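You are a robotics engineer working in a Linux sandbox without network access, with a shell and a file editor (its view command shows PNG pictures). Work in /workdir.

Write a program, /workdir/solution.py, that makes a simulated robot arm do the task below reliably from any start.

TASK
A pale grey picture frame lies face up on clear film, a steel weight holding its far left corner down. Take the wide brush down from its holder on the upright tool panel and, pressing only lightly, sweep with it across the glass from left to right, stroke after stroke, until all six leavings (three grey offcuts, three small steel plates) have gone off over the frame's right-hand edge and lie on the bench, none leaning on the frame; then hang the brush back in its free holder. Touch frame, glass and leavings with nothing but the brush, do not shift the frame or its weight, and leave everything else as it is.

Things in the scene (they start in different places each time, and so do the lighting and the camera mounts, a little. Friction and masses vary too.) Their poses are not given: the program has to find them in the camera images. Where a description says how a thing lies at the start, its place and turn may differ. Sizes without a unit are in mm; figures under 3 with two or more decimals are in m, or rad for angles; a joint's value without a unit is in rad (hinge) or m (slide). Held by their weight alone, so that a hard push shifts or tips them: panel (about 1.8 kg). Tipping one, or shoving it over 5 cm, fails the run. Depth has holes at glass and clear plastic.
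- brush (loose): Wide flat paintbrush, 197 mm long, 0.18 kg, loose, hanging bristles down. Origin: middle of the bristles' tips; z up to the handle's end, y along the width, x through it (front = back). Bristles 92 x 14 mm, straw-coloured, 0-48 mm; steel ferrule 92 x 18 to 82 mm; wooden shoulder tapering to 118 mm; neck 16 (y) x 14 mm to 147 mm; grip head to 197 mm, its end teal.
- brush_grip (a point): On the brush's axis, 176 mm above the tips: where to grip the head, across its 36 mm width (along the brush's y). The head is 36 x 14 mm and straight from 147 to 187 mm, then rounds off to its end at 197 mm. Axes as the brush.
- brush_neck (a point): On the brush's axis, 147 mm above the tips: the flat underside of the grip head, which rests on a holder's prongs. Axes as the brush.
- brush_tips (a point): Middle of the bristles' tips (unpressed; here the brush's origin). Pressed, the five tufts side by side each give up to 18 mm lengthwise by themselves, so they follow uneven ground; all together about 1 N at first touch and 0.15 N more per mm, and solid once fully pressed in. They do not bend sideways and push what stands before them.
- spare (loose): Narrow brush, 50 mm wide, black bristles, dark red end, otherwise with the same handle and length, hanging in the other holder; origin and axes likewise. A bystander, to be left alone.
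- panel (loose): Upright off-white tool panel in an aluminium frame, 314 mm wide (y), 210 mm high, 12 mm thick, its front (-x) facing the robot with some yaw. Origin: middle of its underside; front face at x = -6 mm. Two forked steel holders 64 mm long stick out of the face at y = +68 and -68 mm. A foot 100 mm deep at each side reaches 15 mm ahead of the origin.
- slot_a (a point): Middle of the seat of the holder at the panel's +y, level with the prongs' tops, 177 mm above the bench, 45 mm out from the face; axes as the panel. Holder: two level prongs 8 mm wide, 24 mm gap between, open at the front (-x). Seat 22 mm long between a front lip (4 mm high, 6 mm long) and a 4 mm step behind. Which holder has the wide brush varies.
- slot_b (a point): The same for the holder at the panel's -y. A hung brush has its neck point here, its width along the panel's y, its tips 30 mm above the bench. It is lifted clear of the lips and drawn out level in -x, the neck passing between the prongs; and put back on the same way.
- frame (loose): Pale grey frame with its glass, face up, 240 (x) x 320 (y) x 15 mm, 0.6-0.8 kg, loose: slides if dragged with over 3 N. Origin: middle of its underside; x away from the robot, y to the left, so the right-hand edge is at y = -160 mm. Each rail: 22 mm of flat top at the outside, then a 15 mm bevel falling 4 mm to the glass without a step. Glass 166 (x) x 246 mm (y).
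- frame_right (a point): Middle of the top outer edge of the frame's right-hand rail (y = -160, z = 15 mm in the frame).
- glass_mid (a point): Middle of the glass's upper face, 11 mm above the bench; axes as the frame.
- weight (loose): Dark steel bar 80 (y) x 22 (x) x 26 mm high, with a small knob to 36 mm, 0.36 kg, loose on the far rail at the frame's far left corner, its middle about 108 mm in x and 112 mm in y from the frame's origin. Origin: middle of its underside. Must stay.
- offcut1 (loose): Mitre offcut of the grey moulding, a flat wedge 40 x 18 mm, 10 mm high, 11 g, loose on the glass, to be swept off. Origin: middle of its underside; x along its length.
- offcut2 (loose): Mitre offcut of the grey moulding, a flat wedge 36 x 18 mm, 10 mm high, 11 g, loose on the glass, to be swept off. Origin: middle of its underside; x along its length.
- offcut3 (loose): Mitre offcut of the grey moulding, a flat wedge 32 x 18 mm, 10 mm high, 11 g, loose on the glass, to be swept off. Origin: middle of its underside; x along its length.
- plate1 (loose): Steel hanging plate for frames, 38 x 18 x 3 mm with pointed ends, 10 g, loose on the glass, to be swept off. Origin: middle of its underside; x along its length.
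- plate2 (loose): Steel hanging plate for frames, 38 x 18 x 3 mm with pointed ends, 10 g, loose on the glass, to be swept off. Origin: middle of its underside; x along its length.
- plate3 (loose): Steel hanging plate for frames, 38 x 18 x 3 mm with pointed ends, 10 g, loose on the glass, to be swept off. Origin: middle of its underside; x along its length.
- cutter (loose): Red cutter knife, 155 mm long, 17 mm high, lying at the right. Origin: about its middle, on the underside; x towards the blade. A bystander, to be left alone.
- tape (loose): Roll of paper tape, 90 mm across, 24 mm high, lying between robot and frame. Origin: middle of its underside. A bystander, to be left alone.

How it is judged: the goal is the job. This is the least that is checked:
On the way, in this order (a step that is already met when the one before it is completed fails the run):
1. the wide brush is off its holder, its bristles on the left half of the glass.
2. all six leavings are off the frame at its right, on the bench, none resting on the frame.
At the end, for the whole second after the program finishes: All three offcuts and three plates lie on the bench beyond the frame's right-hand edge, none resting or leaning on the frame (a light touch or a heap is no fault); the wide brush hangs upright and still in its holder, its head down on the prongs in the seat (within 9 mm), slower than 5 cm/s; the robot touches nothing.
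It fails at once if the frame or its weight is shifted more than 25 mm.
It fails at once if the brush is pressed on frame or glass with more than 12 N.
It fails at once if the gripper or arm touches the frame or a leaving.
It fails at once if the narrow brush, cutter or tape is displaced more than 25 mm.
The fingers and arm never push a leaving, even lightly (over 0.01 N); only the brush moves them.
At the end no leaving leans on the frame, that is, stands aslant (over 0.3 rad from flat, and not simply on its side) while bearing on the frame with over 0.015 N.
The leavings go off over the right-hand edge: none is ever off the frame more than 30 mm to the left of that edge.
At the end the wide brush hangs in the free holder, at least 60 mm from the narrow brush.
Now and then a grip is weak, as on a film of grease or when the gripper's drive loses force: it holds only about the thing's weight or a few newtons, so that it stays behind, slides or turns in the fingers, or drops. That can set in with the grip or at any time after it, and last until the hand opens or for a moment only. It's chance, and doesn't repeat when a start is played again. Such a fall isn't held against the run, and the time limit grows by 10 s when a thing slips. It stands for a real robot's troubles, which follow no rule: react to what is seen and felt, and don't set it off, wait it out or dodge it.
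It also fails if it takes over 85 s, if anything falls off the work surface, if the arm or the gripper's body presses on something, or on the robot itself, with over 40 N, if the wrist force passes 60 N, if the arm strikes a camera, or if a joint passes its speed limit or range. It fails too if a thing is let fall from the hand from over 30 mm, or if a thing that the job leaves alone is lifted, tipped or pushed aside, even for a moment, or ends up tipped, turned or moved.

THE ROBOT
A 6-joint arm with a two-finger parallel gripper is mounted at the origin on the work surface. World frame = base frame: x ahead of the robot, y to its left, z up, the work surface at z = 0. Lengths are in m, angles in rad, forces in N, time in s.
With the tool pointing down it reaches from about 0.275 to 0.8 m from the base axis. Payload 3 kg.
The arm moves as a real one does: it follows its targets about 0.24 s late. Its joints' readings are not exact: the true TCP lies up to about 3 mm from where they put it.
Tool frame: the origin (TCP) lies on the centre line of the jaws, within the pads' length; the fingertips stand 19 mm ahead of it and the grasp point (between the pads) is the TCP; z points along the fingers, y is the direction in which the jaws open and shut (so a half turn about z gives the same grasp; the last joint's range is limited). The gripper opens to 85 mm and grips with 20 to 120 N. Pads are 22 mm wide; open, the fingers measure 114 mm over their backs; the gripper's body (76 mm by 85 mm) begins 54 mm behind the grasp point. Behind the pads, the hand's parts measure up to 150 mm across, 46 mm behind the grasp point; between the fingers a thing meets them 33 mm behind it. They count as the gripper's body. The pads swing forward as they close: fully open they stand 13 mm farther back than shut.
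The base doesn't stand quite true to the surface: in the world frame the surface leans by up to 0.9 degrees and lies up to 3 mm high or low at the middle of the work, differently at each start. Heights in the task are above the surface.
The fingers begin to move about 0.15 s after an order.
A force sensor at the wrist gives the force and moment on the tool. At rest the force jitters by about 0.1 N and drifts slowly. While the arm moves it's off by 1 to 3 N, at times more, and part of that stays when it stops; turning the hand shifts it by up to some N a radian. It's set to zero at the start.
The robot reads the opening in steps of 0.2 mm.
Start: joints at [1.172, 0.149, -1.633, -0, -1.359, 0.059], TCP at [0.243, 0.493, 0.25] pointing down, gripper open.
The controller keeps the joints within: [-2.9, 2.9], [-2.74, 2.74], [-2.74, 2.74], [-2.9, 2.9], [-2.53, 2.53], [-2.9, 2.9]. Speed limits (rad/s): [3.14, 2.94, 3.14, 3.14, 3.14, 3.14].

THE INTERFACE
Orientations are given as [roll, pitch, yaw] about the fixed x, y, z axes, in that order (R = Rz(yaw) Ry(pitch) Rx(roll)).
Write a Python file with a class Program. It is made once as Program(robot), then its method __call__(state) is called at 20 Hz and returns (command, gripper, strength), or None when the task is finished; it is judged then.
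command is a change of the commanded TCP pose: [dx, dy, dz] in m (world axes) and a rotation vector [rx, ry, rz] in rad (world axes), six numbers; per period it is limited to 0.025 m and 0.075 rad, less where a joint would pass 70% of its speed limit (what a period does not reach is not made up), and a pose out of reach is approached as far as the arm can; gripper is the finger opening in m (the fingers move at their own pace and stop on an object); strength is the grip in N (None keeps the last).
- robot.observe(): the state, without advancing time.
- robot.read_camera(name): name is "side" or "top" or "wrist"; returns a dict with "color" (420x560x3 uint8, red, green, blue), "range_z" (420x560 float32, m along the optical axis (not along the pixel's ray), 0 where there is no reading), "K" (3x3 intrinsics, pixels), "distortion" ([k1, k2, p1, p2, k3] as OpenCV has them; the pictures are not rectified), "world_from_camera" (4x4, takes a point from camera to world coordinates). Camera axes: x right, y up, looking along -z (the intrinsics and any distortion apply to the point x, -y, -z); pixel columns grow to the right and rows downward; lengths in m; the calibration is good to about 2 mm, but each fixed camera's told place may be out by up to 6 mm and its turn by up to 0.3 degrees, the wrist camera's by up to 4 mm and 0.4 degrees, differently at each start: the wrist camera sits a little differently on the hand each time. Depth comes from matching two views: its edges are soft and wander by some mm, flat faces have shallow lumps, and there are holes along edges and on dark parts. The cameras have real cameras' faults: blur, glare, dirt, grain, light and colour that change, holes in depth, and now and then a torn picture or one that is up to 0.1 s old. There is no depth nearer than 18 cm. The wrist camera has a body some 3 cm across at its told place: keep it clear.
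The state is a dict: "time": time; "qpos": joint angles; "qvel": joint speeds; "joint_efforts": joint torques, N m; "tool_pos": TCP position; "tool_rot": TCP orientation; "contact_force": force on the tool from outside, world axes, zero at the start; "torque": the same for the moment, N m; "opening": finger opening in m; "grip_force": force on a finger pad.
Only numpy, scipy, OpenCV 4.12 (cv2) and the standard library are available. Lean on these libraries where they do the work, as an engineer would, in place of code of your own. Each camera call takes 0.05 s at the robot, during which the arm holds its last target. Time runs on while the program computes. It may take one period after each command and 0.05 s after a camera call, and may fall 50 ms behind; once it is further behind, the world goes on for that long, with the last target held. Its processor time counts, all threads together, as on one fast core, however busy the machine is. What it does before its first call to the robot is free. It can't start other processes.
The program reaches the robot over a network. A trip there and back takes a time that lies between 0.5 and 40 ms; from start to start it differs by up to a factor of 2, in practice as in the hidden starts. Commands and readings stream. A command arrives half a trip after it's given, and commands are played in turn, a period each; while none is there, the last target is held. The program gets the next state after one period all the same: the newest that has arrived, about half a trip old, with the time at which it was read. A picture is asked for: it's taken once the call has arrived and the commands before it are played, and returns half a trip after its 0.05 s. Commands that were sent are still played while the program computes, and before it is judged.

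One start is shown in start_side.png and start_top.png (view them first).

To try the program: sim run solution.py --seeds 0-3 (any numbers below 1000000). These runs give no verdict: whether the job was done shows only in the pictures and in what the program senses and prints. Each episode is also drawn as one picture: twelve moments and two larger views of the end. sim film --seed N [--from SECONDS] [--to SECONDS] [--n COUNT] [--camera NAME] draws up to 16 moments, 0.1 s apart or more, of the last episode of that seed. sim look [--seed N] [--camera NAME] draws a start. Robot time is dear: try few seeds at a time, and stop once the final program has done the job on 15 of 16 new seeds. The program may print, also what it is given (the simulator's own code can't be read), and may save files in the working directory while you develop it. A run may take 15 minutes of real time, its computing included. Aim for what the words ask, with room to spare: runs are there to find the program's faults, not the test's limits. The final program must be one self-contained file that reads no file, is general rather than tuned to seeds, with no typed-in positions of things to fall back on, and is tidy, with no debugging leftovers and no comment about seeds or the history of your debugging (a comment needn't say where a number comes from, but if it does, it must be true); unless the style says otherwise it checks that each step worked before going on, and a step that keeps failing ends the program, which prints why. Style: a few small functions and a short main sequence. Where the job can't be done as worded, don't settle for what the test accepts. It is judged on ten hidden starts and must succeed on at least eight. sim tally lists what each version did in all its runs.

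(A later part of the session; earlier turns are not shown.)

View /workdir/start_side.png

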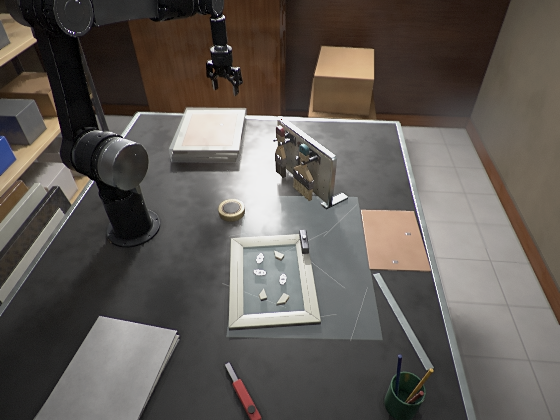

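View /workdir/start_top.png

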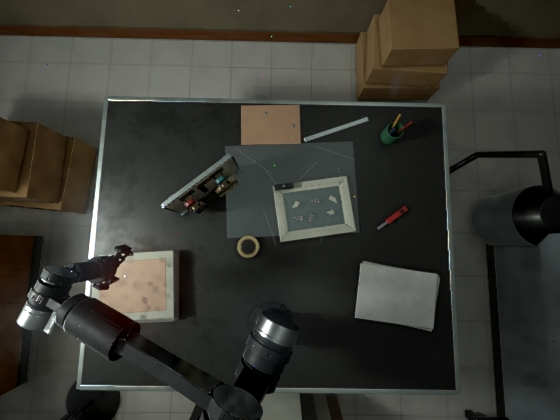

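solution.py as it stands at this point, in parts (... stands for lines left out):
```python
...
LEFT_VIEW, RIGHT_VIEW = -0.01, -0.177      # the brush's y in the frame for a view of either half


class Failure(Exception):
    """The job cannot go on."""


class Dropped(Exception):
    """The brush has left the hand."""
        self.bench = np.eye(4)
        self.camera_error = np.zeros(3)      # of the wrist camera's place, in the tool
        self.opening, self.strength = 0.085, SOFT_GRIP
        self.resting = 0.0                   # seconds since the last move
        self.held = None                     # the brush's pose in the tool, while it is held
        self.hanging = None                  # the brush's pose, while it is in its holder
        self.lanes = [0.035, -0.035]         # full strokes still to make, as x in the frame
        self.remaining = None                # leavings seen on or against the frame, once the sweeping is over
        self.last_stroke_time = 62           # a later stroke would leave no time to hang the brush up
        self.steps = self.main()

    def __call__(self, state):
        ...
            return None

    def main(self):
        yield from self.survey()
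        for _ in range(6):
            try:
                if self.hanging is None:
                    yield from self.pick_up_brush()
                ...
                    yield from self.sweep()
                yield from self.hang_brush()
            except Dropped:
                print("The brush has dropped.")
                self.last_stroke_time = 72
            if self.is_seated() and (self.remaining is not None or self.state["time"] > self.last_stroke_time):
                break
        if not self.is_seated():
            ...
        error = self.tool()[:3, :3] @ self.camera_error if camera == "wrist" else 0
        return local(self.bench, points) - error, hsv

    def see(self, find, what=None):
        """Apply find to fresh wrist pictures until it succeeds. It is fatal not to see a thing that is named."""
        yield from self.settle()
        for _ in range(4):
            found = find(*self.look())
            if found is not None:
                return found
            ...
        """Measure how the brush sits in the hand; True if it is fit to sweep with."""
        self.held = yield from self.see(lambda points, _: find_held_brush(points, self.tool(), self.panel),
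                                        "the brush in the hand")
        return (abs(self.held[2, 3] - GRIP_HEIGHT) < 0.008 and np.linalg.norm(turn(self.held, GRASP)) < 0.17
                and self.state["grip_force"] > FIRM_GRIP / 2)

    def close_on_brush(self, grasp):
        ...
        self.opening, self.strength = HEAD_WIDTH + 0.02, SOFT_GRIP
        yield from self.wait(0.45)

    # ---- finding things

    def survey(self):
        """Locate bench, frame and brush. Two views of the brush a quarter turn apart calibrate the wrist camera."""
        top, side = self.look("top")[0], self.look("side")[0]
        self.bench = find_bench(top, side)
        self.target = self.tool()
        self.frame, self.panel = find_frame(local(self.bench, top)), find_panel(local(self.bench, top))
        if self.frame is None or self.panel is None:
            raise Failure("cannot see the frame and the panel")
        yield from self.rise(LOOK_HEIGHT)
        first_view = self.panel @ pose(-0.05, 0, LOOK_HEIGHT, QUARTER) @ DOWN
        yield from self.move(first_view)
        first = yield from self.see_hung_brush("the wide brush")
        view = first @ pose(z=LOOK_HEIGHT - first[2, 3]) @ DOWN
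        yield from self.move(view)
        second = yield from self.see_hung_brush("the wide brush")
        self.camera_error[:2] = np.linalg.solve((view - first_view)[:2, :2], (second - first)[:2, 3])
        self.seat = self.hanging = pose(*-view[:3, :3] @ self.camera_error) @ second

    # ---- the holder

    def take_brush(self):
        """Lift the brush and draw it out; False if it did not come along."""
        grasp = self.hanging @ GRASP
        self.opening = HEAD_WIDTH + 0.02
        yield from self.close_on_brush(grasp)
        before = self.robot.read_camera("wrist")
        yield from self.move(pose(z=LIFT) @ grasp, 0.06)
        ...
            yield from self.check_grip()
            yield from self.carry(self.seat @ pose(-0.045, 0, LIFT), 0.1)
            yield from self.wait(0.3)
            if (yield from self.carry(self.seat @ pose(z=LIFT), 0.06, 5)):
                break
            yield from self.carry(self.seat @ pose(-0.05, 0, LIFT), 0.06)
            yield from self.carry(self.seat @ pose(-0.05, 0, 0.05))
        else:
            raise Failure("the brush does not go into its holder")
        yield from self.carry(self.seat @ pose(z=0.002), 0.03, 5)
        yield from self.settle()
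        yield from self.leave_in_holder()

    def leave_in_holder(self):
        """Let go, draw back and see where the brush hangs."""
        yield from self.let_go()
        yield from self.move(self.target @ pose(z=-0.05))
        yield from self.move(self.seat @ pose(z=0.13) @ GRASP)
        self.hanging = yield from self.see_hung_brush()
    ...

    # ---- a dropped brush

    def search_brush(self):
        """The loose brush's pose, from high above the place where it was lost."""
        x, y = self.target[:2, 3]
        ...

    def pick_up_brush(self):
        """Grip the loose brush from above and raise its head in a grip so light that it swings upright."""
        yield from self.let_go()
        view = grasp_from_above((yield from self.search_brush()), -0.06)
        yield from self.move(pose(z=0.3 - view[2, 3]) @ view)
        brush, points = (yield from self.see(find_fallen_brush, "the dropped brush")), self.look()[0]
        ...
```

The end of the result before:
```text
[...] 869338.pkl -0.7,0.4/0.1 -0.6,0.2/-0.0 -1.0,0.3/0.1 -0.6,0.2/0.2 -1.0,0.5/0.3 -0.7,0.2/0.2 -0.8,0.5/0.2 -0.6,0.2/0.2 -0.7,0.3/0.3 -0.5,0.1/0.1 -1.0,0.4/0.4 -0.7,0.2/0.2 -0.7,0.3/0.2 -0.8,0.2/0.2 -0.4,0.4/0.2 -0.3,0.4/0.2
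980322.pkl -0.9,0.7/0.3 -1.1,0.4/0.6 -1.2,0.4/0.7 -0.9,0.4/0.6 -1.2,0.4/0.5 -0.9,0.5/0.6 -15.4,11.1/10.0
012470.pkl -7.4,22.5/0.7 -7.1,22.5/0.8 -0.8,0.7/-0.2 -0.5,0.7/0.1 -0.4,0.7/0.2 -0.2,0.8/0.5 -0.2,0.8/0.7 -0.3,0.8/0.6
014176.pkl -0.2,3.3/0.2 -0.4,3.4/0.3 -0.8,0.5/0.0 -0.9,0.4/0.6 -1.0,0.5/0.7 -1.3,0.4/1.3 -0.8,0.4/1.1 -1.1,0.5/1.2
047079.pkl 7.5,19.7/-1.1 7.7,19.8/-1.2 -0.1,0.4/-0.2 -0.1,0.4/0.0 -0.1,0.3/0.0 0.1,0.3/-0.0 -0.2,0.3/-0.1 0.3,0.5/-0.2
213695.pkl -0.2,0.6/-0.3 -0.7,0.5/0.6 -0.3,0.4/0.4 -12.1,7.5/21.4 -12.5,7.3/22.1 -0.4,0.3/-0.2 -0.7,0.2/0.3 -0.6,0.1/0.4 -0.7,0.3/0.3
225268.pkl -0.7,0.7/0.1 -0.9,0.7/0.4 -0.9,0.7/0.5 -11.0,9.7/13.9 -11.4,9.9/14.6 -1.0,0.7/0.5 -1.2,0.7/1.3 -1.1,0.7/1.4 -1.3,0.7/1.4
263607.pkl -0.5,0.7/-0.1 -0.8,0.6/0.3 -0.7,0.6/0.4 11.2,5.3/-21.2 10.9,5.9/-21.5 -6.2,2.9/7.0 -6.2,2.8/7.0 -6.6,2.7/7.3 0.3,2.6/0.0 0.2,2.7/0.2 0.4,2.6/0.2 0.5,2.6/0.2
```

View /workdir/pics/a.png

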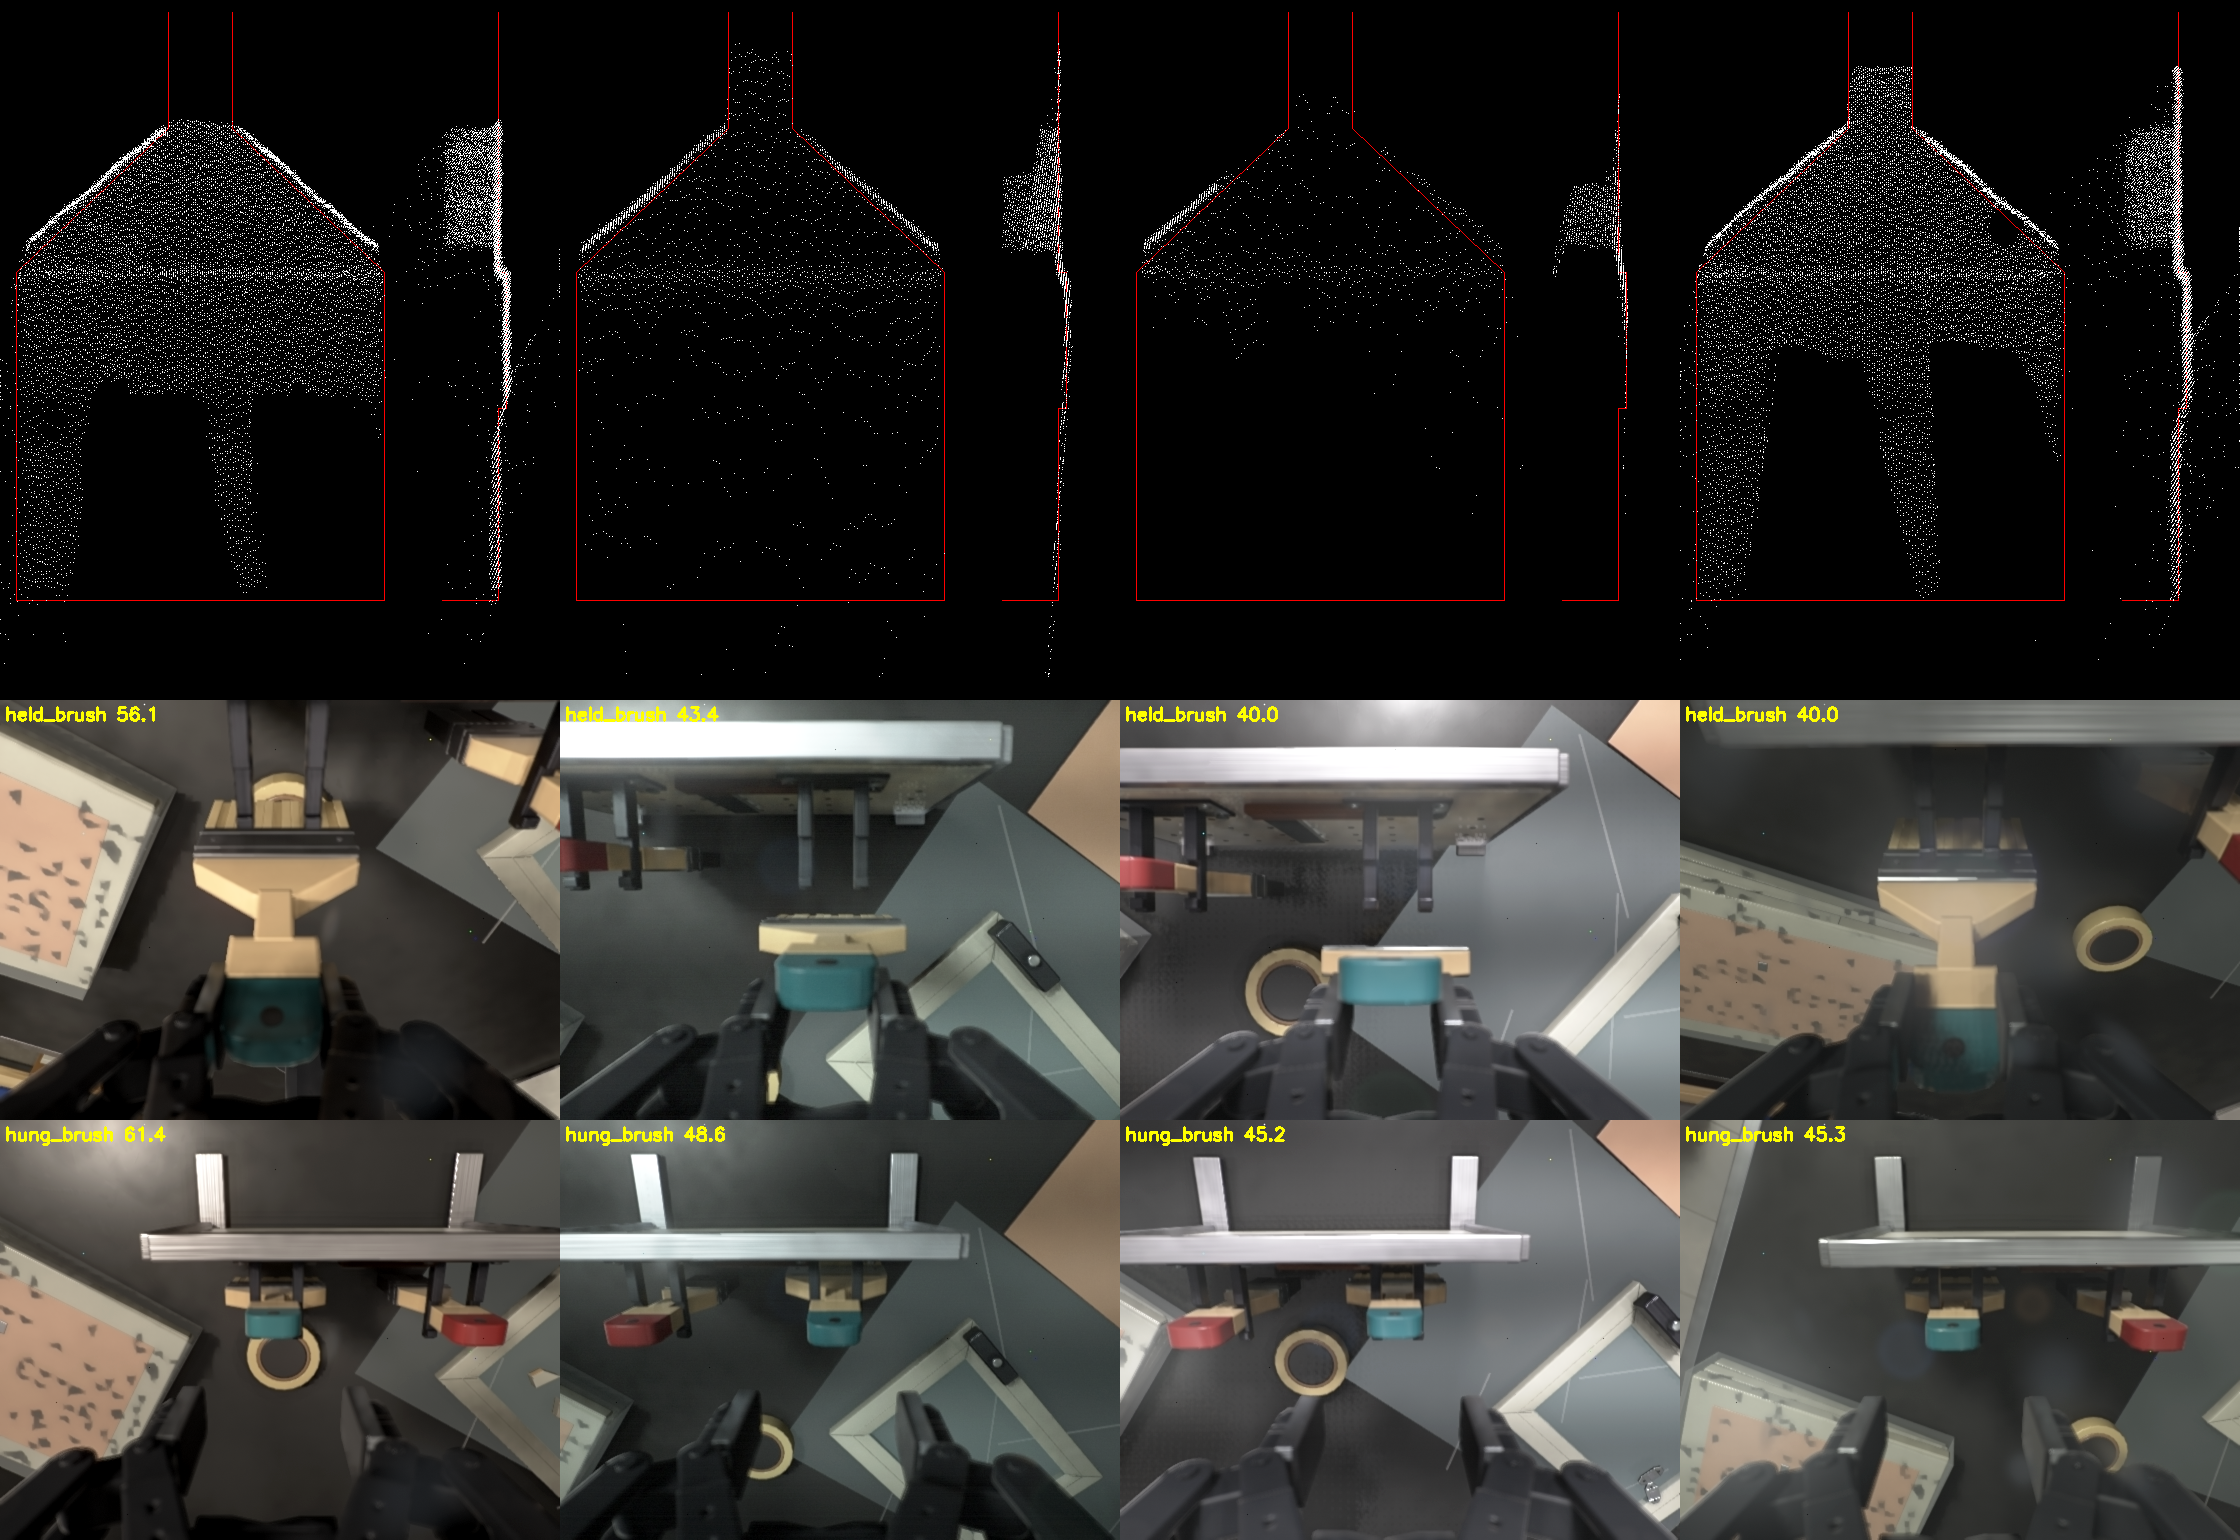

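```bash
cd /workdir; python3 - <<'E'
import re
s=open('solution.py').read()
s=re.sub(r'\n *print\("(resync|press|intrusion)".*','',s)
s=s.replace('''                print("The brush has dropped.")
                self.last_stroke_time = 72
''','''                yield from self.note_drop()
''')
s=s.replace('''    def search_brush(self):''','''    def note_drop(self):
        """Open the hand; a brush lost at the holder may have been caught by its prongs."""
        print("The brush has dropped.")
        self.last_stroke_time = LAST_STROKE_TIME + SLIP_ALLOWANCE
        if np.linalg.norm(local(self.seat, self.target[:3, 3])[:2]) < 0.07:
            yield from self.leave_in_holder()
        else:
            yield from self.let_go()

    def search_brush(self):''')
s=s.replace('''        yield from self.let_go()
        view = grasp''','''        view = grasp''')
s=s.replace("        self.last_stroke_time = 62           # a later stroke would leave no time to hang the brush up\n","        self.last_stroke_time = LAST_STROKE_TIME\n")
s=s.replace("\n\n\nclass Failure","\nLAST_STROKE_TIME = 65             # a stroke begun later would leave no time to hang the brush up\nSLIP_ALLOWANCE = 10\n\n\nclass Failure",1)
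s=s.replace('''        return (abs(self.held[2, 3] - GRIP_HEIGHT) < 0.008 and np.linalg.norm(turn(self.held, GRASP)) < 0.17
                and self.state["grip_force"] > FIRM_GRIP / 2)''','''        slid, turned = np.linalg.norm((self.held @ GRASP)[:3, 3]), np.linalg.norm(turn(self.held, GRASP))
        return slid < 0.009 and turned < 0.17 and self.state["grip_force"] > FIRM_GRIP / 2''')
s=s.replace("self.carry(self.seat @ pose(z=LIFT), 0.06, 5)","self.carry(self.seat @ pose(-0.001, 0, LIFT), 0.06, 5)").replace("self.carry(self.seat @ pose(z=0.002), 0.03, 5)","self.carry(self.seat @ pose(-0.001, 0, 0.002), 0.03, 5)")
s=s.replace("def see(self, find, what=None):","def see(self, find, what=None, camera=\"wrist\"):").replace("fresh wrist pictures","fresh pictures").replace("found = find(*self.look())","found = find(*self.look(camera))")
s=s.replace("self.resting = 0.0                   #","self.resting = 1.0                   #")
a=s.index("    # ---- finding things"); b=s.index("    # ---- the holder")
s=s[:a]+'''    # ---- finding things

    def survey(self):
        """Locate bench, frame and panel roughly, in the fixed cameras."""
        self.bench = find_bench(self.look("top")[0], self.look("side")[0])
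        self.target = self.tool()
        self.frame = yield from self.see(lambda points, _: find_frame(points), "the frame", "top")
        self.panel = yield from self.see(lambda points, _: find_panel(points), "the panel", "top")

    def locate_brush(self):
        """Two close views of the brush, a quarter turn apart, give its place and the wrist camera's mounting error."""
        yield from self.rise(LOOK_HEIGHT)
        for _ in range(3):
            first_view = self.panel @ pose(-0.05, 0, LOOK_HEIGHT, QUARTER) @ DOWN
            yield from self.move(first_view)
            first = yield from self.see_hung_brush("the wide brush")
            view = first @ pose(z=LOOK_HEIGHT - first[2, 3]) @ DOWN
            yield from self.move(view)
            second = yield from self.see_hung_brush("the wide brush")
            error = np.linalg.solve((view - first_view)[:2, :2], (second - first)[:2, 3])
            if np.linalg.norm(error) < 0.008:
                self.camera_error[:2] = error
                self.seat = self.hanging = pose(*-view[:3, :3] @ self.camera_error) @ second
                return
        raise Failure("the views of the wide brush do not agree")

'''+s[b:]
s=s.replace("        yield from self.survey()\n","        yield from self.survey()\n        yield from self.locate_brush()\n")
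open('solution.py','w').write(s)
E
cat solution.py; awk 'length>120' solution.py
```

```text
"""Take the wide brush from its holder, sweep the leavings off the frame, hang the brush back.

Poses are 4x4 matrices in the bench's own level coordinates. Steps are generators that yield one command a period.
"""
import cv2
import numpy as np
from scipy import ndimage
from scipy.optimize import minimize
from scipy.spatial.transform import Rotation

PERIOD = 0.05
QUARTER = np.pi / 2
BRUSH_LENGTH, GRIP_HEIGHT, HEAD_WIDTH = 0.197, 0.176, 0.036
SHOULDER_TOP, SHOULDER_SLOPE = 0.118, 0.8
FRAME_HALF, RAIL_WIDTH, RAIL_TOP, GLASS_TOP = np.array([0.12, 0.16]), 0.037, 0.015, 0.011
PRESS = 0.005                     # how far the bristles are pressed in on the glass
FINGERTIPS = 0.019                # ahead of the TCP
SWING_GRIP, SOFT_GRIP, FIRM_GRIP = 4.5, 20, 100
FINGER_STIFFNESS = 31000          # N of grip per m that the fingers are told to close beyond contact
LIFT = 0.013                      # of the brush above its seat, to clear the holder's lips
LOOK_HEIGHT = 0.35                # of the TCP, over the panel
HOVER_HEIGHT, CARRY_HEIGHT, INSPECT_HEIGHT = 0.065, 0.09, 0.13      # of the bristles' tips
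LEFT_VIEW, RIGHT_VIEW = -0.01, -0.177      # the brush's y in the frame for a view of either half
LAST_STROKE_TIME = 65             # a stroke begun later would leave no time to hang the brush up
SLIP_ALLOWANCE = 10


class Failure(Exception):
    """The job cannot go on."""


class Dropped(Exception):
    """The brush has left the hand."""


# ---------------------------------------------------------------- geometry

def pose(x=0.0, y=0.0, z=0.0, yaw=0.0, pitch=0.0, roll=0.0):
    T = np.eye(4)
    T[:3, :3] = Rotation.from_euler("xyz", [roll, pitch, yaw]).as_matrix()
    T[:3, 3] = x, y, z
    return T


def local(T, points):
    """The points in the coordinates of pose T."""
    return (points - T[:3, 3]) @ T[:3, :3]


def turn(a, b):
    """Rotation vector that takes pose a to pose b."""
    return Rotation.from_matrix(b[:3, :3] @ a[:3, :3].T).as_rotvec()


def fit_plane(points, tolerances):
    """Coefficients of z = a x + b y + c, dropping outliers at each tolerance in turn."""
    A, keep = np.c_[points[:, :2], np.ones(len(points))], np.ones(len(points), bool)
    for tolerance in (*tolerances, np.inf):
        coefficients = np.linalg.lstsq(A[keep], points[keep, 2], rcond=None)[0]
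        keep = abs(A @ coefficients - points[:, 2]) < tolerance
    return coefficients


DOWN = pose(roll=np.pi)
GRASP = pose(z=GRIP_HEIGHT) @ DOWN      # the tool seen from the brush, and the brush seen from the tool


def grasp_from_above(brush, along=0.0):
    """Tool pose on the head of a loose brush, the camera towards the bristles if the wrist can turn that far.

    A lying brush is taken low on its head, and with the fingertips only so that they clear what it lies on.
    """
    lying = 1 - brush[2, 2] ** 2
    grasp = brush @ pose(z=GRIP_HEIGHT - 0.012 * lying + along)
    y = -brush[:3, 1]
    x = np.cross([0, 0, 1], y) / np.hypot(*y[:2])
    grasp[:3, :3] = np.c_[x, y, np.cross(x, y)]
    wrist_turn = np.arctan2(x[1], x[0]) - np.arctan2(grasp[1, 3], grasp[0, 3])
    return grasp @ pose(z=-0.016 * lying, yaw=np.pi * (np.cos(wrist_turn - 0.4) < -0.46))


def intrusion(grasp, points):
    """How far the grasp must draw back for the fingertips to clear what lies beside the head."""
    p = local(grasp, points)
    beside = p[(abs(p[:, 0]) < 0.014) & (abs(abs(p[:, 1]) - 0.031) < 0.007), 2]
    return max(FINGERTIPS + 0.003 - np.sort(beside)[10], 0) if len(beside) > 10 else 0


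# ---------------------------------------------------------------- seeing

def cloud(picture):
    """World points and white-balanced HSV colours of the pixels that have depth."""
    rows, columns = np.nonzero(picture["range_z"])
    pixels = np.float32(np.c_[columns, rows])[:, None]
    u, v = cv2.undistortPoints(pixels, picture["K"], np.array(picture["distortion"]))[:, 0].T
    points = np.c_[u, -v, -np.ones(len(u))] * picture["range_z"][rows, columns, None]
    T = picture["world_from_camera"]
    sample = picture["color"][::8, ::8].reshape(-1, 3) + 1.0
    balanced = cv2.transform(picture["color"], np.diag(1 / np.median(sample / sample[:, 1:2], axis=0)))
    return points @ T[:3, :3].T + T[:3, 3], cv2.cvtColor(balanced, cv2.COLOR_RGB2HSV)[rows, columns]


def is_teal(hsv):
    return (abs(hsv[:, 0].astype(int) - 92) < 14) & (hsv[:, 1] > 60) & (hsv[:, 2] > 25)


def is_wood(hsv):
    return (abs(hsv[:, 0].astype(int) - 19) < 10) & (hsv[:, 1] > 45)


def find_bench(*clouds):
    a, b, c = np.mean([fit_plane(p[abs(p[:, 2]) < 0.03][::5], (0.012, 0.007, 0.005)) for p in clouds], axis=0)
    return pose(z=c, pitch=-a, roll=b)


def find_panel(points):
    """Rough pose of the panel: the best-supported upright strip within reach."""
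    radius = np.hypot(*points[:, :2].T)
    xy = points[(points[:, 2] > 0.06) & (points[:, 2] < 0.215) & (radius > 0.3) & (radius < 0.95), :2]
    strip = xy[:0]
    for a, b in np.random.default_rng(0).choice(xy, (400, 2)):
        length = np.linalg.norm(b - a)
        if 0.1 < length < 0.3:
            dx, dy = (b - a) / length
            near = (abs((xy - a) @ [-dy, dx]) < 0.008) & (abs((xy - (a + b) / 2) @ [dx, dy]) < 0.28)
            strip = max(strip, xy[near], key=len)
    if len(strip) < 200:
        return None
    middle = strip.mean(0)
    along, normal = np.linalg.svd(strip - middle, full_matrices=False)[2]
    middle += along * np.percentile((strip - middle) @ along, [1, 99]).mean()
    normal *= np.sign(normal @ middle)
    return pose(*middle, yaw=np.arctan2(normal[1], normal[0]))


def outside_frame(points):
    """Distance beyond the frame's outline, negative inside it."""
    return (abs(points[..., :2]) - FRAME_HALF).max(-1)


def find_frame(points):
    """Rough pose of the frame: a ring template matched to the points at rail height."""
    cell, corner, shape = 0.005, np.array([0.2, -0.5]), (140, 200)
    xy = points[abs(points[:, 2] - RAIL_TOP) < 0.009, :2]
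    grid = np.float32(np.histogram2d(*xy.T, shape, np.c_[corner, corner + cell * np.array(shape)])[0] > 0)
    offsets = np.moveaxis(np.mgrid[-48:49, -48:49], 0, -1) * cell
    best, frame = 0.4, None
    for yaw in np.arange(-0.6, 0.6, 0.03):
        off_rail = abs(outside_frame(offsets @ pose(yaw=yaw)[:2, :2]) + RAIL_WIDTH / 2) / RAIL_WIDTH
        template = np.float32(np.select([off_rail < 0.5, off_rail < 1], [1, -1]))
        score = cv2.filter2D(grid, -1, template / (template > 0).sum(), borderType=cv2.BORDER_CONSTANT)
        if score.max() > best:
            best = score.max()
            frame = pose(*corner + cell * (np.array(np.unravel_index(score.argmax(), shape)) + 0.5), yaw=yaw)
    return frame


def refine_frame(points, frame):
    """The frame's pose fitted to a close view of its rails."""
    p = local(frame, points)
    p = p[(abs(outside_frame(p) + RAIL_WIDTH / 2) < 0.04) & (abs(p[:, 2] - RAIL_TOP) < 0.012)]
    if len(p) < 2000:
        return None
    rail = p[abs(p[:, 2] - np.median(p[:, 2])) < 0.006]
    rail = rail[::len(rail) // 3000 + 1]

    def shift(v):
        return pose(v[0] / 1000, v[1] / 1000, yaw=v[2] / 200)

    def misfit(v):
        off_middle = abs(outside_frame(local(shift(v), rail)) + RAIL_WIDTH / 2)
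        return 1000 * np.clip(off_middle - 0.016, 0, 0.006).mean() + 1e-4 * v @ v

    simplex = np.vstack([np.zeros(3), 5 * np.eye(3)])
    found = shift(minimize(misfit, simplex[0], method="Nelder-Mead",
                           options={"initial_simplex": simplex, "xatol": 0.1, "fatol": 0.01}).x)
    top = rail[abs(outside_frame(local(found, rail)) + 0.011) < 0.008, 2]
    return frame @ found @ pose(z=np.median(top) - RAIL_TOP)


def find_leavings(points, frame, least_y):
    """Boxes (x0, y0, x1, y1) in the frame round whatever lies on it or stands high against its right-hand edge."""
    p = local(frame, points)
    on_weight = (p[:, 0] > 0.088) & (p[:, 1] > 0.06)
    p = p[(outside_frame(p) < 0.012) & (p[:, 1] > least_y) & (p[:, 2] < 0.045) & ~on_weight]
    out = outside_frame(p)
    a, b, c = fit_plane(p[abs(out + 0.011) < 0.008], (0.003, 0.0015))
    height = p[:, 2] - p[:, :2] @ [a, b] - c + RAIL_TOP
    on_rails = (out < -0.002) & (height > np.interp(out, [-RAIL_WIDTH, -0.022], [GLASS_TOP, RAIL_TOP]) + 0.0018)
    on_glass = (out < -RAIL_WIDTH - 0.004) & (height > GLASS_TOP)
    leaning = (abs(p[:, 1] + FRAME_HALF[1] + 0.0045) < 0.002) & (height > 0.012)
    cell, corner = 0.002, -FRAME_HALF - 0.012
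    boxes = []
    for chosen, least_cells in ((on_rails | on_glass, 30), (leaning, 6)):
        grid = np.zeros(np.int32(-2 * corner / cell) + 1, bool)
        grid[tuple(np.int32((p[chosen, :2] - corner) / cell).T)] = True
        labels = ndimage.label(ndimage.binary_opening(grid, np.ones((2, 2))))[0]
        for label, (x, y) in enumerate(ndimage.find_objects(labels), 1):
            if (labels[x, y] == label).sum() >= least_cells:
                boxes.append(np.tile(corner, 2) + cell * np.array([x.start, y.start, x.stop, y.stop]))
    return boxes


def find_hung_brush(points, hsv, panel):
    """Pose of the wide brush in its holder: place from its teal end, yaw from the panel's top edge."""
    p = local(panel, points)
    p, teal = p[p[:, 2] > 0.2], is_teal(hsv[p[:, 2] > 0.2])
    end = p[teal & (p[:, 2] > 0.21) & (abs(p[:, 0] + 0.055) < 0.035) & (abs(p[:, 1]) < 0.12)]
    edge = p[(abs(p[:, 0]) < 0.025) & (abs(p[:, 1]) < 0.17)]
    if len(end) < 150 or len(edge) < 1000:
        return None
    top = np.percentile(end[:, 2], 90)
    end = p[(np.linalg.norm(p[:, :2] - np.median(end[:, :2], 0), axis=1) < 0.028) & (p[:, 2] > top - 0.01)]
    edge = edge[abs(edge[:, 2] - np.median(edge[:, 2])) < 0.004]
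    x, y = np.percentile(end[:, :2], [2, 98], axis=0).mean(0)
    return panel @ pose(x, y, top - BRUSH_LENGTH, yaw=-np.polyfit(edge[:, 1], edge[:, 0], 1)[0])


def find_held_brush(points, tool, panel):
    """Pose of the brush in the tool, from its broad face and the slopes of its shoulder."""
    x, y, z = local(panel, points).T
    on_panel = (abs(y) < 0.19) & (x < 0.12) & (x > np.where(z > 0.162, -0.078, -0.03))
    p = local(tool, points[(z > 0.055) & ~on_panel])
    p = p[(abs(p[:, 1]) < 0.05) & (np.hypot(p[:, 0], p[:, 2]) < 0.2)]
    if len(p) < 800:
        return None
    line = np.float32(p[::4, [0, 2]])
    for tolerance in (0.02, 0.008, 0.004):
        dx, dz, x, z = cv2.fitLine(line, cv2.DIST_L1, 0, 0.01, 0.01).ravel()
        line = line[abs((line - [x, z]) @ [dz, -dx]) < tolerance]
    brush = pose(x, 0, z, pitch=np.arctan2(dx * np.sign(dz), abs(dz))) @ pose(x=-0.008) @ DOWN
    for tolerance in (0.006, 0.003):
        x, y, z = local(brush, p).T
        slopes = [(abs(x) < 0.012) & (abs(y - side) < 0.012) for side in (-0.027, 0.027)]
        if min(side.sum() for side in slopes) < 60:
            return None
        low, high = (np.percentile((z + SHOULDER_SLOPE * (abs(y) - 0.008))[side], 85) for side in slopes)
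        brush = brush @ pose(0, (high - low) / 2 / SHOULDER_SLOPE, (high + low) / 2 - SHOULDER_TOP)
        x, y, z = local(brush, p).T
        x = x - np.interp(z, [0.04, 0.055, 0.08, 0.084], [0.007, 0.009, 0.009, 0.007])
        face = (abs(x) < tolerance) & (z > 0.005) & (abs(y) < np.interp(z, [0.082, 0.114], [0.042, 0.006]))
        if face.sum() < 100:
            return None
        pitch, offset = np.polyfit(z[face], x[face], 1)
        brush = brush @ pose(offset, pitch=pitch)
    return brush


def find_fallen_brush(points, hsv):
    """Pose of the loose brush, lying or standing: from its teal end towards most of its wood. Its x is upward."""
    raised = (points[:, 2] > 0.007) & (points[:, 2] < 0.25)
    teal, wood = points[raised & is_teal(hsv)], points[raised & is_wood(hsv)]
    if len(teal) < 60:
        return None
    end = max((teal[np.linalg.norm(teal - point, axis=1) < 0.03] for point in teal[::len(teal) // 40]), key=len)
    middle = end.mean(0)
    wood = wood[(np.linalg.norm(wood - middle, axis=1) < 0.195) & (wood[:, 2] > middle[2] - 0.13)] - middle
    blade = wood[np.linalg.norm(wood, axis=1) > 0.07]
    if len(end) < 60 or len(blade) < 100:
        return None

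    def within_outline(direction):
        along = wood @ direction / np.linalg.norm(direction)
        half_width = np.interp(along, [0, 0.01, 0.06, 0.1], [0, 0.02, 0.02, 0.05])
        return wood[(wood ** 2).sum(1) - along ** 2 < half_width ** 2]

    down = np.array([0, 0, -1])
    if middle[2] < 0.17:
        down = max(blade[::len(blade) // 60], key=lambda direction: len(within_outline(direction)))
        for _ in range(3):
            down = within_outline(down).mean(0)
    body, z = within_outline(down), -down / np.linalg.norm(down)
    if len(body) < 100:
        return None
    across = body - np.outer(body @ z, z)
    x = np.cross(np.linalg.svd(across - across.mean(0), full_matrices=False)[2][0], z)
    x *= np.copysign(1, x[2])
    brush = pose(*middle)
    brush[:3, :3] = np.c_[x, np.cross(z, x), z]
    low, high = np.percentile(local(brush, end), [3, 97], axis=0)
    return brush @ pose(high[0] - 0.0085, (low[1] + high[1]) / 2, high[2] + 0.002 - BRUSH_LENGTH)


def head_shift(before, after):
    """Pixel rows by which the head moved between the pads from one wrist picture to the next."""
    match = cv2.matchTemplate(after["color"][215:375, 245:305], before["color"][255:335, 250:300], cv2.TM_CCOEFF_NORMED)
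    return cv2.minMaxLoc(match)[3][1] - 40


# ---------------------------------------------------------------- the program

class Program:
    def __init__(self, robot):
        self.robot = robot
        self.bench = np.eye(4)
        self.camera_error = np.zeros(3)      # of the wrist camera's place, in the tool
        self.opening, self.strength = 0.085, SOFT_GRIP
        self.resting = 1.0                   # seconds since the last move
        self.held = None                     # the brush's pose in the tool, while it is held
        self.hanging = None                  # the brush's pose, while it is in its holder
        self.lanes = [0.035, -0.035]         # full strokes still to make, as x in the frame
        self.remaining = None                # leavings seen on or against the frame, once the sweeping is over
        self.last_stroke_time = LAST_STROKE_TIME
        self.steps = self.main()

    def __call__(self, state):
        self.state = state
        try:
            return next(self.steps, None)
        except Failure as reason:
            print("Stopped:", reason)
            return None

    def main(self):
        yield from self.survey()
        yield from self.locate_brush()
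        for _ in range(6):
            try:
                if self.hanging is None:
                    yield from self.pick_up_brush()
                elif not (yield from self.take_brush()):
                    continue
                elif self.remaining is None:
                    yield from self.sweep()
                yield from self.hang_brush()
            except Dropped:
                yield from self.note_drop()
            if self.is_seated() and (self.remaining is not None or self.state["time"] > self.last_stroke_time):
                break
        if not self.is_seated():
            raise Failure("the brush keeps slipping")
        if self.remaining != 0:
            raise Failure("the frame has not been seen clear")
        print("The leavings are off the frame and the brush hangs in its holder.")

    # ---- moving and sensing

    def tool(self):
        roll, pitch, yaw = self.state["tool_rot"]
        return np.linalg.inv(self.bench) @ pose(*self.state["tool_pos"], yaw, pitch, roll)

    def command(self, target):
        if self.held is not None and self.state["opening"] < HEAD_WIDTH - 0.01:
            self.held = None
            raise Dropped
        axes = self.bench[:3, :3]
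        change = np.r_[axes @ (target - self.target)[:3, 3], axes @ turn(self.target, target)]
        self.resting = self.resting + PERIOD if target is self.target else 0.0
        self.target = target
        if self.strength < SOFT_GRIP:        # below the gripper's range, so held by trimming the opening
            excess = self.state["grip_force"] - self.strength
            self.opening += np.interp(excess, [-4, 0, 8], [-1.2, 0, 0.9]) / FINGER_STIFFNESS
        return change, self.opening, max(self.strength, SOFT_GRIP)

    def wait(self, seconds):
        for _ in range(round(seconds / PERIOD)):
            yield self.command(self.target)

    def settle(self):
        """Wait for the arm to stop, and take up any motion that the controller left out."""
        yield from self.wait(0.55 - self.resting)
        tool = self.tool()
        if np.linalg.norm((tool - self.target)[:3, 3]) > 0.01 or np.linalg.norm(turn(tool, self.target)) > 0.04:
            self.target = tool

    def upward_force(self):
        readings = []
        for _ in range(5):
            yield from self.wait(PERIOD)
            readings.append(self.state["contact_force"][2])
        return np.mean(readings)

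    def move(self, goal, speed=0.33, force_limit=None):
        """Straight move of the tool, ramped at both ends.

        Given a force limit, it stops and returns False if the wrist force changes by that much or the grip sags.
        """
        start, force, grip = self.target, self.state["contact_force"], self.state["grip_force"]
        way, rotation = (goal - start)[:3, 3], turn(start, goal)
        duration = max(np.linalg.norm(way) / speed, np.linalg.norm(rotation) / 1.25)
        if duration < 0.005:
            return True
        pace = np.convolve(np.ones(int(duration / PERIOD) + 1), np.ones(6))
        for share in np.cumsum(pace) / pace.sum():
            if force_limit and (np.linalg.norm(self.state["contact_force"] - force) > force_limit
                                or self.state["grip_force"] < grip - FIRM_GRIP / 2):
                return False
            target = pose(*start[:3, 3] + share * way)
            target[:3, :3] = Rotation.from_rotvec(share * rotation).as_matrix() @ start[:3, :3]
            yield self.command(target)
        return True

    def rise(self, height):
        yield from self.move(pose(z=max(height - self.target[2, 3], 0)) @ self.target)

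    def carry(self, brush, speed=0.33, force_limit=None):
        return (yield from self.move(brush @ np.linalg.inv(self.held), speed, force_limit))

    def travel(self, goal):
        """Carry the brush to the goal, passing well in front of the panel."""
        yield from self.rise(CARRY_HEIGHT + GRIP_HEIGHT)
        for end in (self.target @ self.held, goal):
            x, _, z = local(self.panel, end[:3, 3])
            yield from self.carry(pose(*self.panel[:3, :3] @ [min(-0.15 - x, 0), 0, max(CARRY_HEIGHT - z, 0)]) @ end)
        yield from self.carry(goal)

    def look(self, camera="wrist"):
        points, hsv = cloud(self.robot.read_camera(camera))
        error = self.tool()[:3, :3] @ self.camera_error if camera == "wrist" else 0
        return local(self.bench, points) - error, hsv

    def see(self, find, what=None, camera="wrist"):
        """Apply find to fresh pictures until it succeeds. It is fatal not to see a thing that is named."""
        yield from self.settle()
        for _ in range(4):
            found = find(*self.look(camera))
            if found is not None:
                return found
            yield from self.wait(0.1)
        if what:
            raise Failure(f"cannot see {what}")

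    def see_hung_brush(self, what=None):
        return (yield from self.see(lambda points, hsv: find_hung_brush(points, hsv, self.panel), what))

    def check_grip(self):
        """Measure how the brush sits in the hand; True if it is fit to sweep with."""
        self.held = yield from self.see(lambda points, _: find_held_brush(points, self.tool(), self.panel),
                                        "the brush in the hand")
        slid, turned = np.linalg.norm((self.held @ GRASP)[:3, 3]), np.linalg.norm(turn(self.held, GRASP))
        return slid < 0.009 and turned < 0.17 and self.state["grip_force"] > FIRM_GRIP / 2

    def close_on_brush(self, grasp):
        """Come down on the head and grip it softly: the pads swing forward and would press it down."""
        yield from self.move(pose(z=0.05) @ grasp)
        yield from self.move(grasp, 0.1)
        yield from self.settle()
        self.opening = 0.0
        yield from self.wait(0.5)

    def let_go(self):
        self.held = None
        self.opening, self.strength = HEAD_WIDTH + 0.02, SOFT_GRIP
        yield from self.wait(0.45)

    # ---- finding things

    def survey(self):
        """Locate bench, frame and panel roughly, in the fixed cameras."""
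        self.bench = find_bench(self.look("top")[0], self.look("side")[0])
        self.target = self.tool()
        self.frame = yield from self.see(lambda points, _: find_frame(points), "the frame", "top")
        self.panel = yield from self.see(lambda points, _: find_panel(points), "the panel", "top")

    def locate_brush(self):
        """Two close views of the brush, a quarter turn apart, give its place and the wrist camera's mounting error."""
        yield from self.rise(LOOK_HEIGHT)
        for _ in range(3):
            first_view = self.panel @ pose(-0.05, 0, LOOK_HEIGHT, QUARTER) @ DOWN
            yield from self.move(first_view)
            first = yield from self.see_hung_brush("the wide brush")
            view = first @ pose(z=LOOK_HEIGHT - first[2, 3]) @ DOWN
            yield from self.move(view)
            second = yield from self.see_hung_brush("the wide brush")
            error = np.linalg.solve((view - first_view)[:2, :2], (second - first)[:2, 3])
            if np.linalg.norm(error) < 0.008:
                self.camera_error[:2] = error
                self.seat = self.hanging = pose(*-view[:3, :3] @ self.camera_error) @ second
                return
        raise Failure("the views of the wide brush do not agree")

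    # ---- the holder

    def take_brush(self):
        """Lift the brush and draw it out; False if it did not come along."""
        grasp = self.hanging @ GRASP
        self.opening = HEAD_WIDTH + 0.02
        yield from self.close_on_brush(grasp)
        before = self.robot.read_camera("wrist")
        yield from self.move(pose(z=LIFT) @ grasp, 0.06)
        self.strength = FIRM_GRIP
        yield from self.settle()
        if abs(head_shift(before, self.robot.read_camera("wrist"))) > 4 or self.state["grip_force"] < FIRM_GRIP / 2:
            print("The grip did not hold in the holder.")
            yield from self.leave_in_holder()
            return False
        self.held, self.hanging = GRASP, None
        yield from self.carry(self.seat @ pose(-0.045, 0, LIFT), 0.08)
        return True

    def hang_brush(self):
        """Hang the brush up, however it sits in the hand."""
        yield from self.rise(CARRY_HEIGHT + GRIP_HEIGHT)
        yield from self.check_grip()
        yield from self.travel(self.seat @ pose(-0.05, 0, 0.05))
        for _ in range(3):
            yield from self.check_grip()
            yield from self.carry(self.seat @ pose(-0.045, 0, LIFT), 0.1)
            yield from self.wait(0.3)
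            if (yield from self.carry(self.seat @ pose(-0.001, 0, LIFT), 0.06, 5)):
                break
            yield from self.carry(self.seat @ pose(-0.05, 0, LIFT), 0.06)
            yield from self.carry(self.seat @ pose(-0.05, 0, 0.05))
        else:
            raise Failure("the brush does not go into its holder")
        yield from self.carry(self.seat @ pose(-0.001, 0, 0.002), 0.03, 5)
        yield from self.settle()
        yield from self.leave_in_holder()

    def leave_in_holder(self):
        """Let go, draw back and see where the brush hangs."""
        yield from self.let_go()
        yield from self.move(self.target @ pose(z=-0.05))
        yield from self.move(self.seat @ pose(z=0.13) @ GRASP)
        self.hanging = yield from self.see_hung_brush()

    def is_seated(self):
        return self.hanging is not None and (abs(local(self.seat, self.hanging[:3, 3])) < [0.007, 0.006, 0.003]).all()

    # ---- sweeping

    def over_frame(self, x, y, z):
        return self.frame @ pose(x, y, z, yaw=QUARTER)

    def inspect(self, y):
        """Look at the part of the frame to the left of y; returns the leavings there."""
        def examine(points, _):
            frame = refine_frame(points, self.frame)
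            return None if frame is None else (frame, find_leavings(points, frame, y - 0.02))

        yield from self.carry(self.over_frame(0, y, INSPECT_HEIGHT))
        self.frame, leavings = yield from self.see(examine, "the frame")
        return leavings

    def stroke(self, x, y):
        """One stroke from (x, y) out over the right-hand edge; False if the grip or the force is amiss."""
        yield from self.carry(self.over_frame(x, y, HOVER_HEIGHT))
        if not (yield from self.check_grip()):
            return False
        free, z = (yield from self.upward_force()), GLASS_TOP - PRESS
        good = yield from self.carry(self.over_frame(x, y, z), 0.08, 5)
        yield from self.wait(0.3)
        press = (yield from self.upward_force()) - free
        if good and press < 0.8:
            z -= 0.003
            yield from self.carry(self.over_frame(x, y, z), 0.08)
        good = good and press < 5 and (yield from self.carry(self.over_frame(x, -FRAME_HALF[1] - 0.05, z), 0.18, 8))
        yield from self.rise(HOVER_HEIGHT + GRIP_HEIGHT)
        return good and (yield from self.check_grip())

    def sweep(self):
        """Full strokes, then strokes aimed at what is left. Breaks off when the brush has to be gripped anew."""
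        yield from self.travel(self.over_frame(0, LEFT_VIEW, INSPECT_HEIGHT))
        yield from self.inspect(LEFT_VIEW)
        while self.lanes:
            if not (yield from self.stroke(self.lanes[0], 0.122)):
                return
            self.lanes.pop(0)
        for strokes_left in range(4, -1, -1):
            leavings = (yield from self.inspect(RIGHT_VIEW)) + (yield from self.inspect(LEFT_VIEW))
            if not leavings or not strokes_left or self.state["time"] > self.last_stroke_time:
                self.remaining = len(leavings)
                return
            x0, _, x1, y1 = max(leavings, key=lambda box: box[3])
            y = np.clip(y1 + 0.03, -0.1, 0.145)
            beside_weight = y > 0.05
            if not (yield from self.stroke(np.clip((x0 + x1) / 2, -0.09, 0.04 if beside_weight else 0.09), y)):
                return

    # ---- a dropped brush

    def note_drop(self):
        """Open the hand; a brush lost at the holder may have been caught by its prongs."""
        print("The brush has dropped.")
        self.last_stroke_time = LAST_STROKE_TIME + SLIP_ALLOWANCE
        if np.linalg.norm(local(self.seat, self.target[:3, 3])[:2]) < 0.07:
            yield from self.leave_in_holder()
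        else:
            yield from self.let_go()

    def search_brush(self):
        """The loose brush's pose, from high above the place where it was lost."""
        x, y = self.target[:2, 3]
        yield from self.rise(0.42)
        for ahead in (-0.03, -0.16, 0.12):
            reach = np.clip(np.hypot(x, y) + ahead, 0.33, 0.7)
            yield from self.move(pose(yaw=np.arctan2(y, x)) @ pose(reach, 0, 0.42) @ DOWN)
            brush = yield from self.see(find_fallen_brush)
            if brush is not None:
                return brush
        raise Failure("cannot find the dropped brush")

    def pick_up_brush(self):
        """Grip the loose brush from above and raise its head in a grip so light that it swings upright."""
        view = grasp_from_above((yield from self.search_brush()), -0.06)
        yield from self.move(pose(z=0.3 - view[2, 3]) @ view)
        brush, points = (yield from self.see(find_fallen_brush, "the dropped brush")), self.look()[0]
        grasp = min((grasp_from_above(brush, along) for along in (0, 0.007, 0.014)),
                    key=lambda grasp: intrusion(grasp, points))
        if intrusion(grasp, points) > 0.007:
            raise Failure("no room for the fingers beside the dropped brush")
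        grasp = grasp @ pose(z=-intrusion(grasp, points))
        yield from self.close_on_brush(grasp)
        self.held = np.linalg.inv(grasp) @ brush
        yield from self.move(pose(z=0.015) @ grasp, 0.06)
        self.opening, self.strength = self.state["opening"], SWING_GRIP
        yield from self.wait(0.7)
        head = brush[:3, 2] * GRIP_HEIGHT
        x, y, _ = local(self.panel, brush[:3, 3])
        aside = self.panel[:3, 0] * min(-0.11 - x, 0) * (abs(y) < 0.22)
        for share in (0.5, 1):
            way = (1 - share) * brush[:3, 2] + [0, 0, share]
            way *= (GRIP_HEIGHT + 0.02 * share) / np.linalg.norm(way)
            yield from self.move(pose(*way - head + share * aside) @ grasp, 0.13)
        yield from self.settle()
        self.opening, self.strength = 0.0, FIRM_GRIP
        yield from self.wait(0.3)
```

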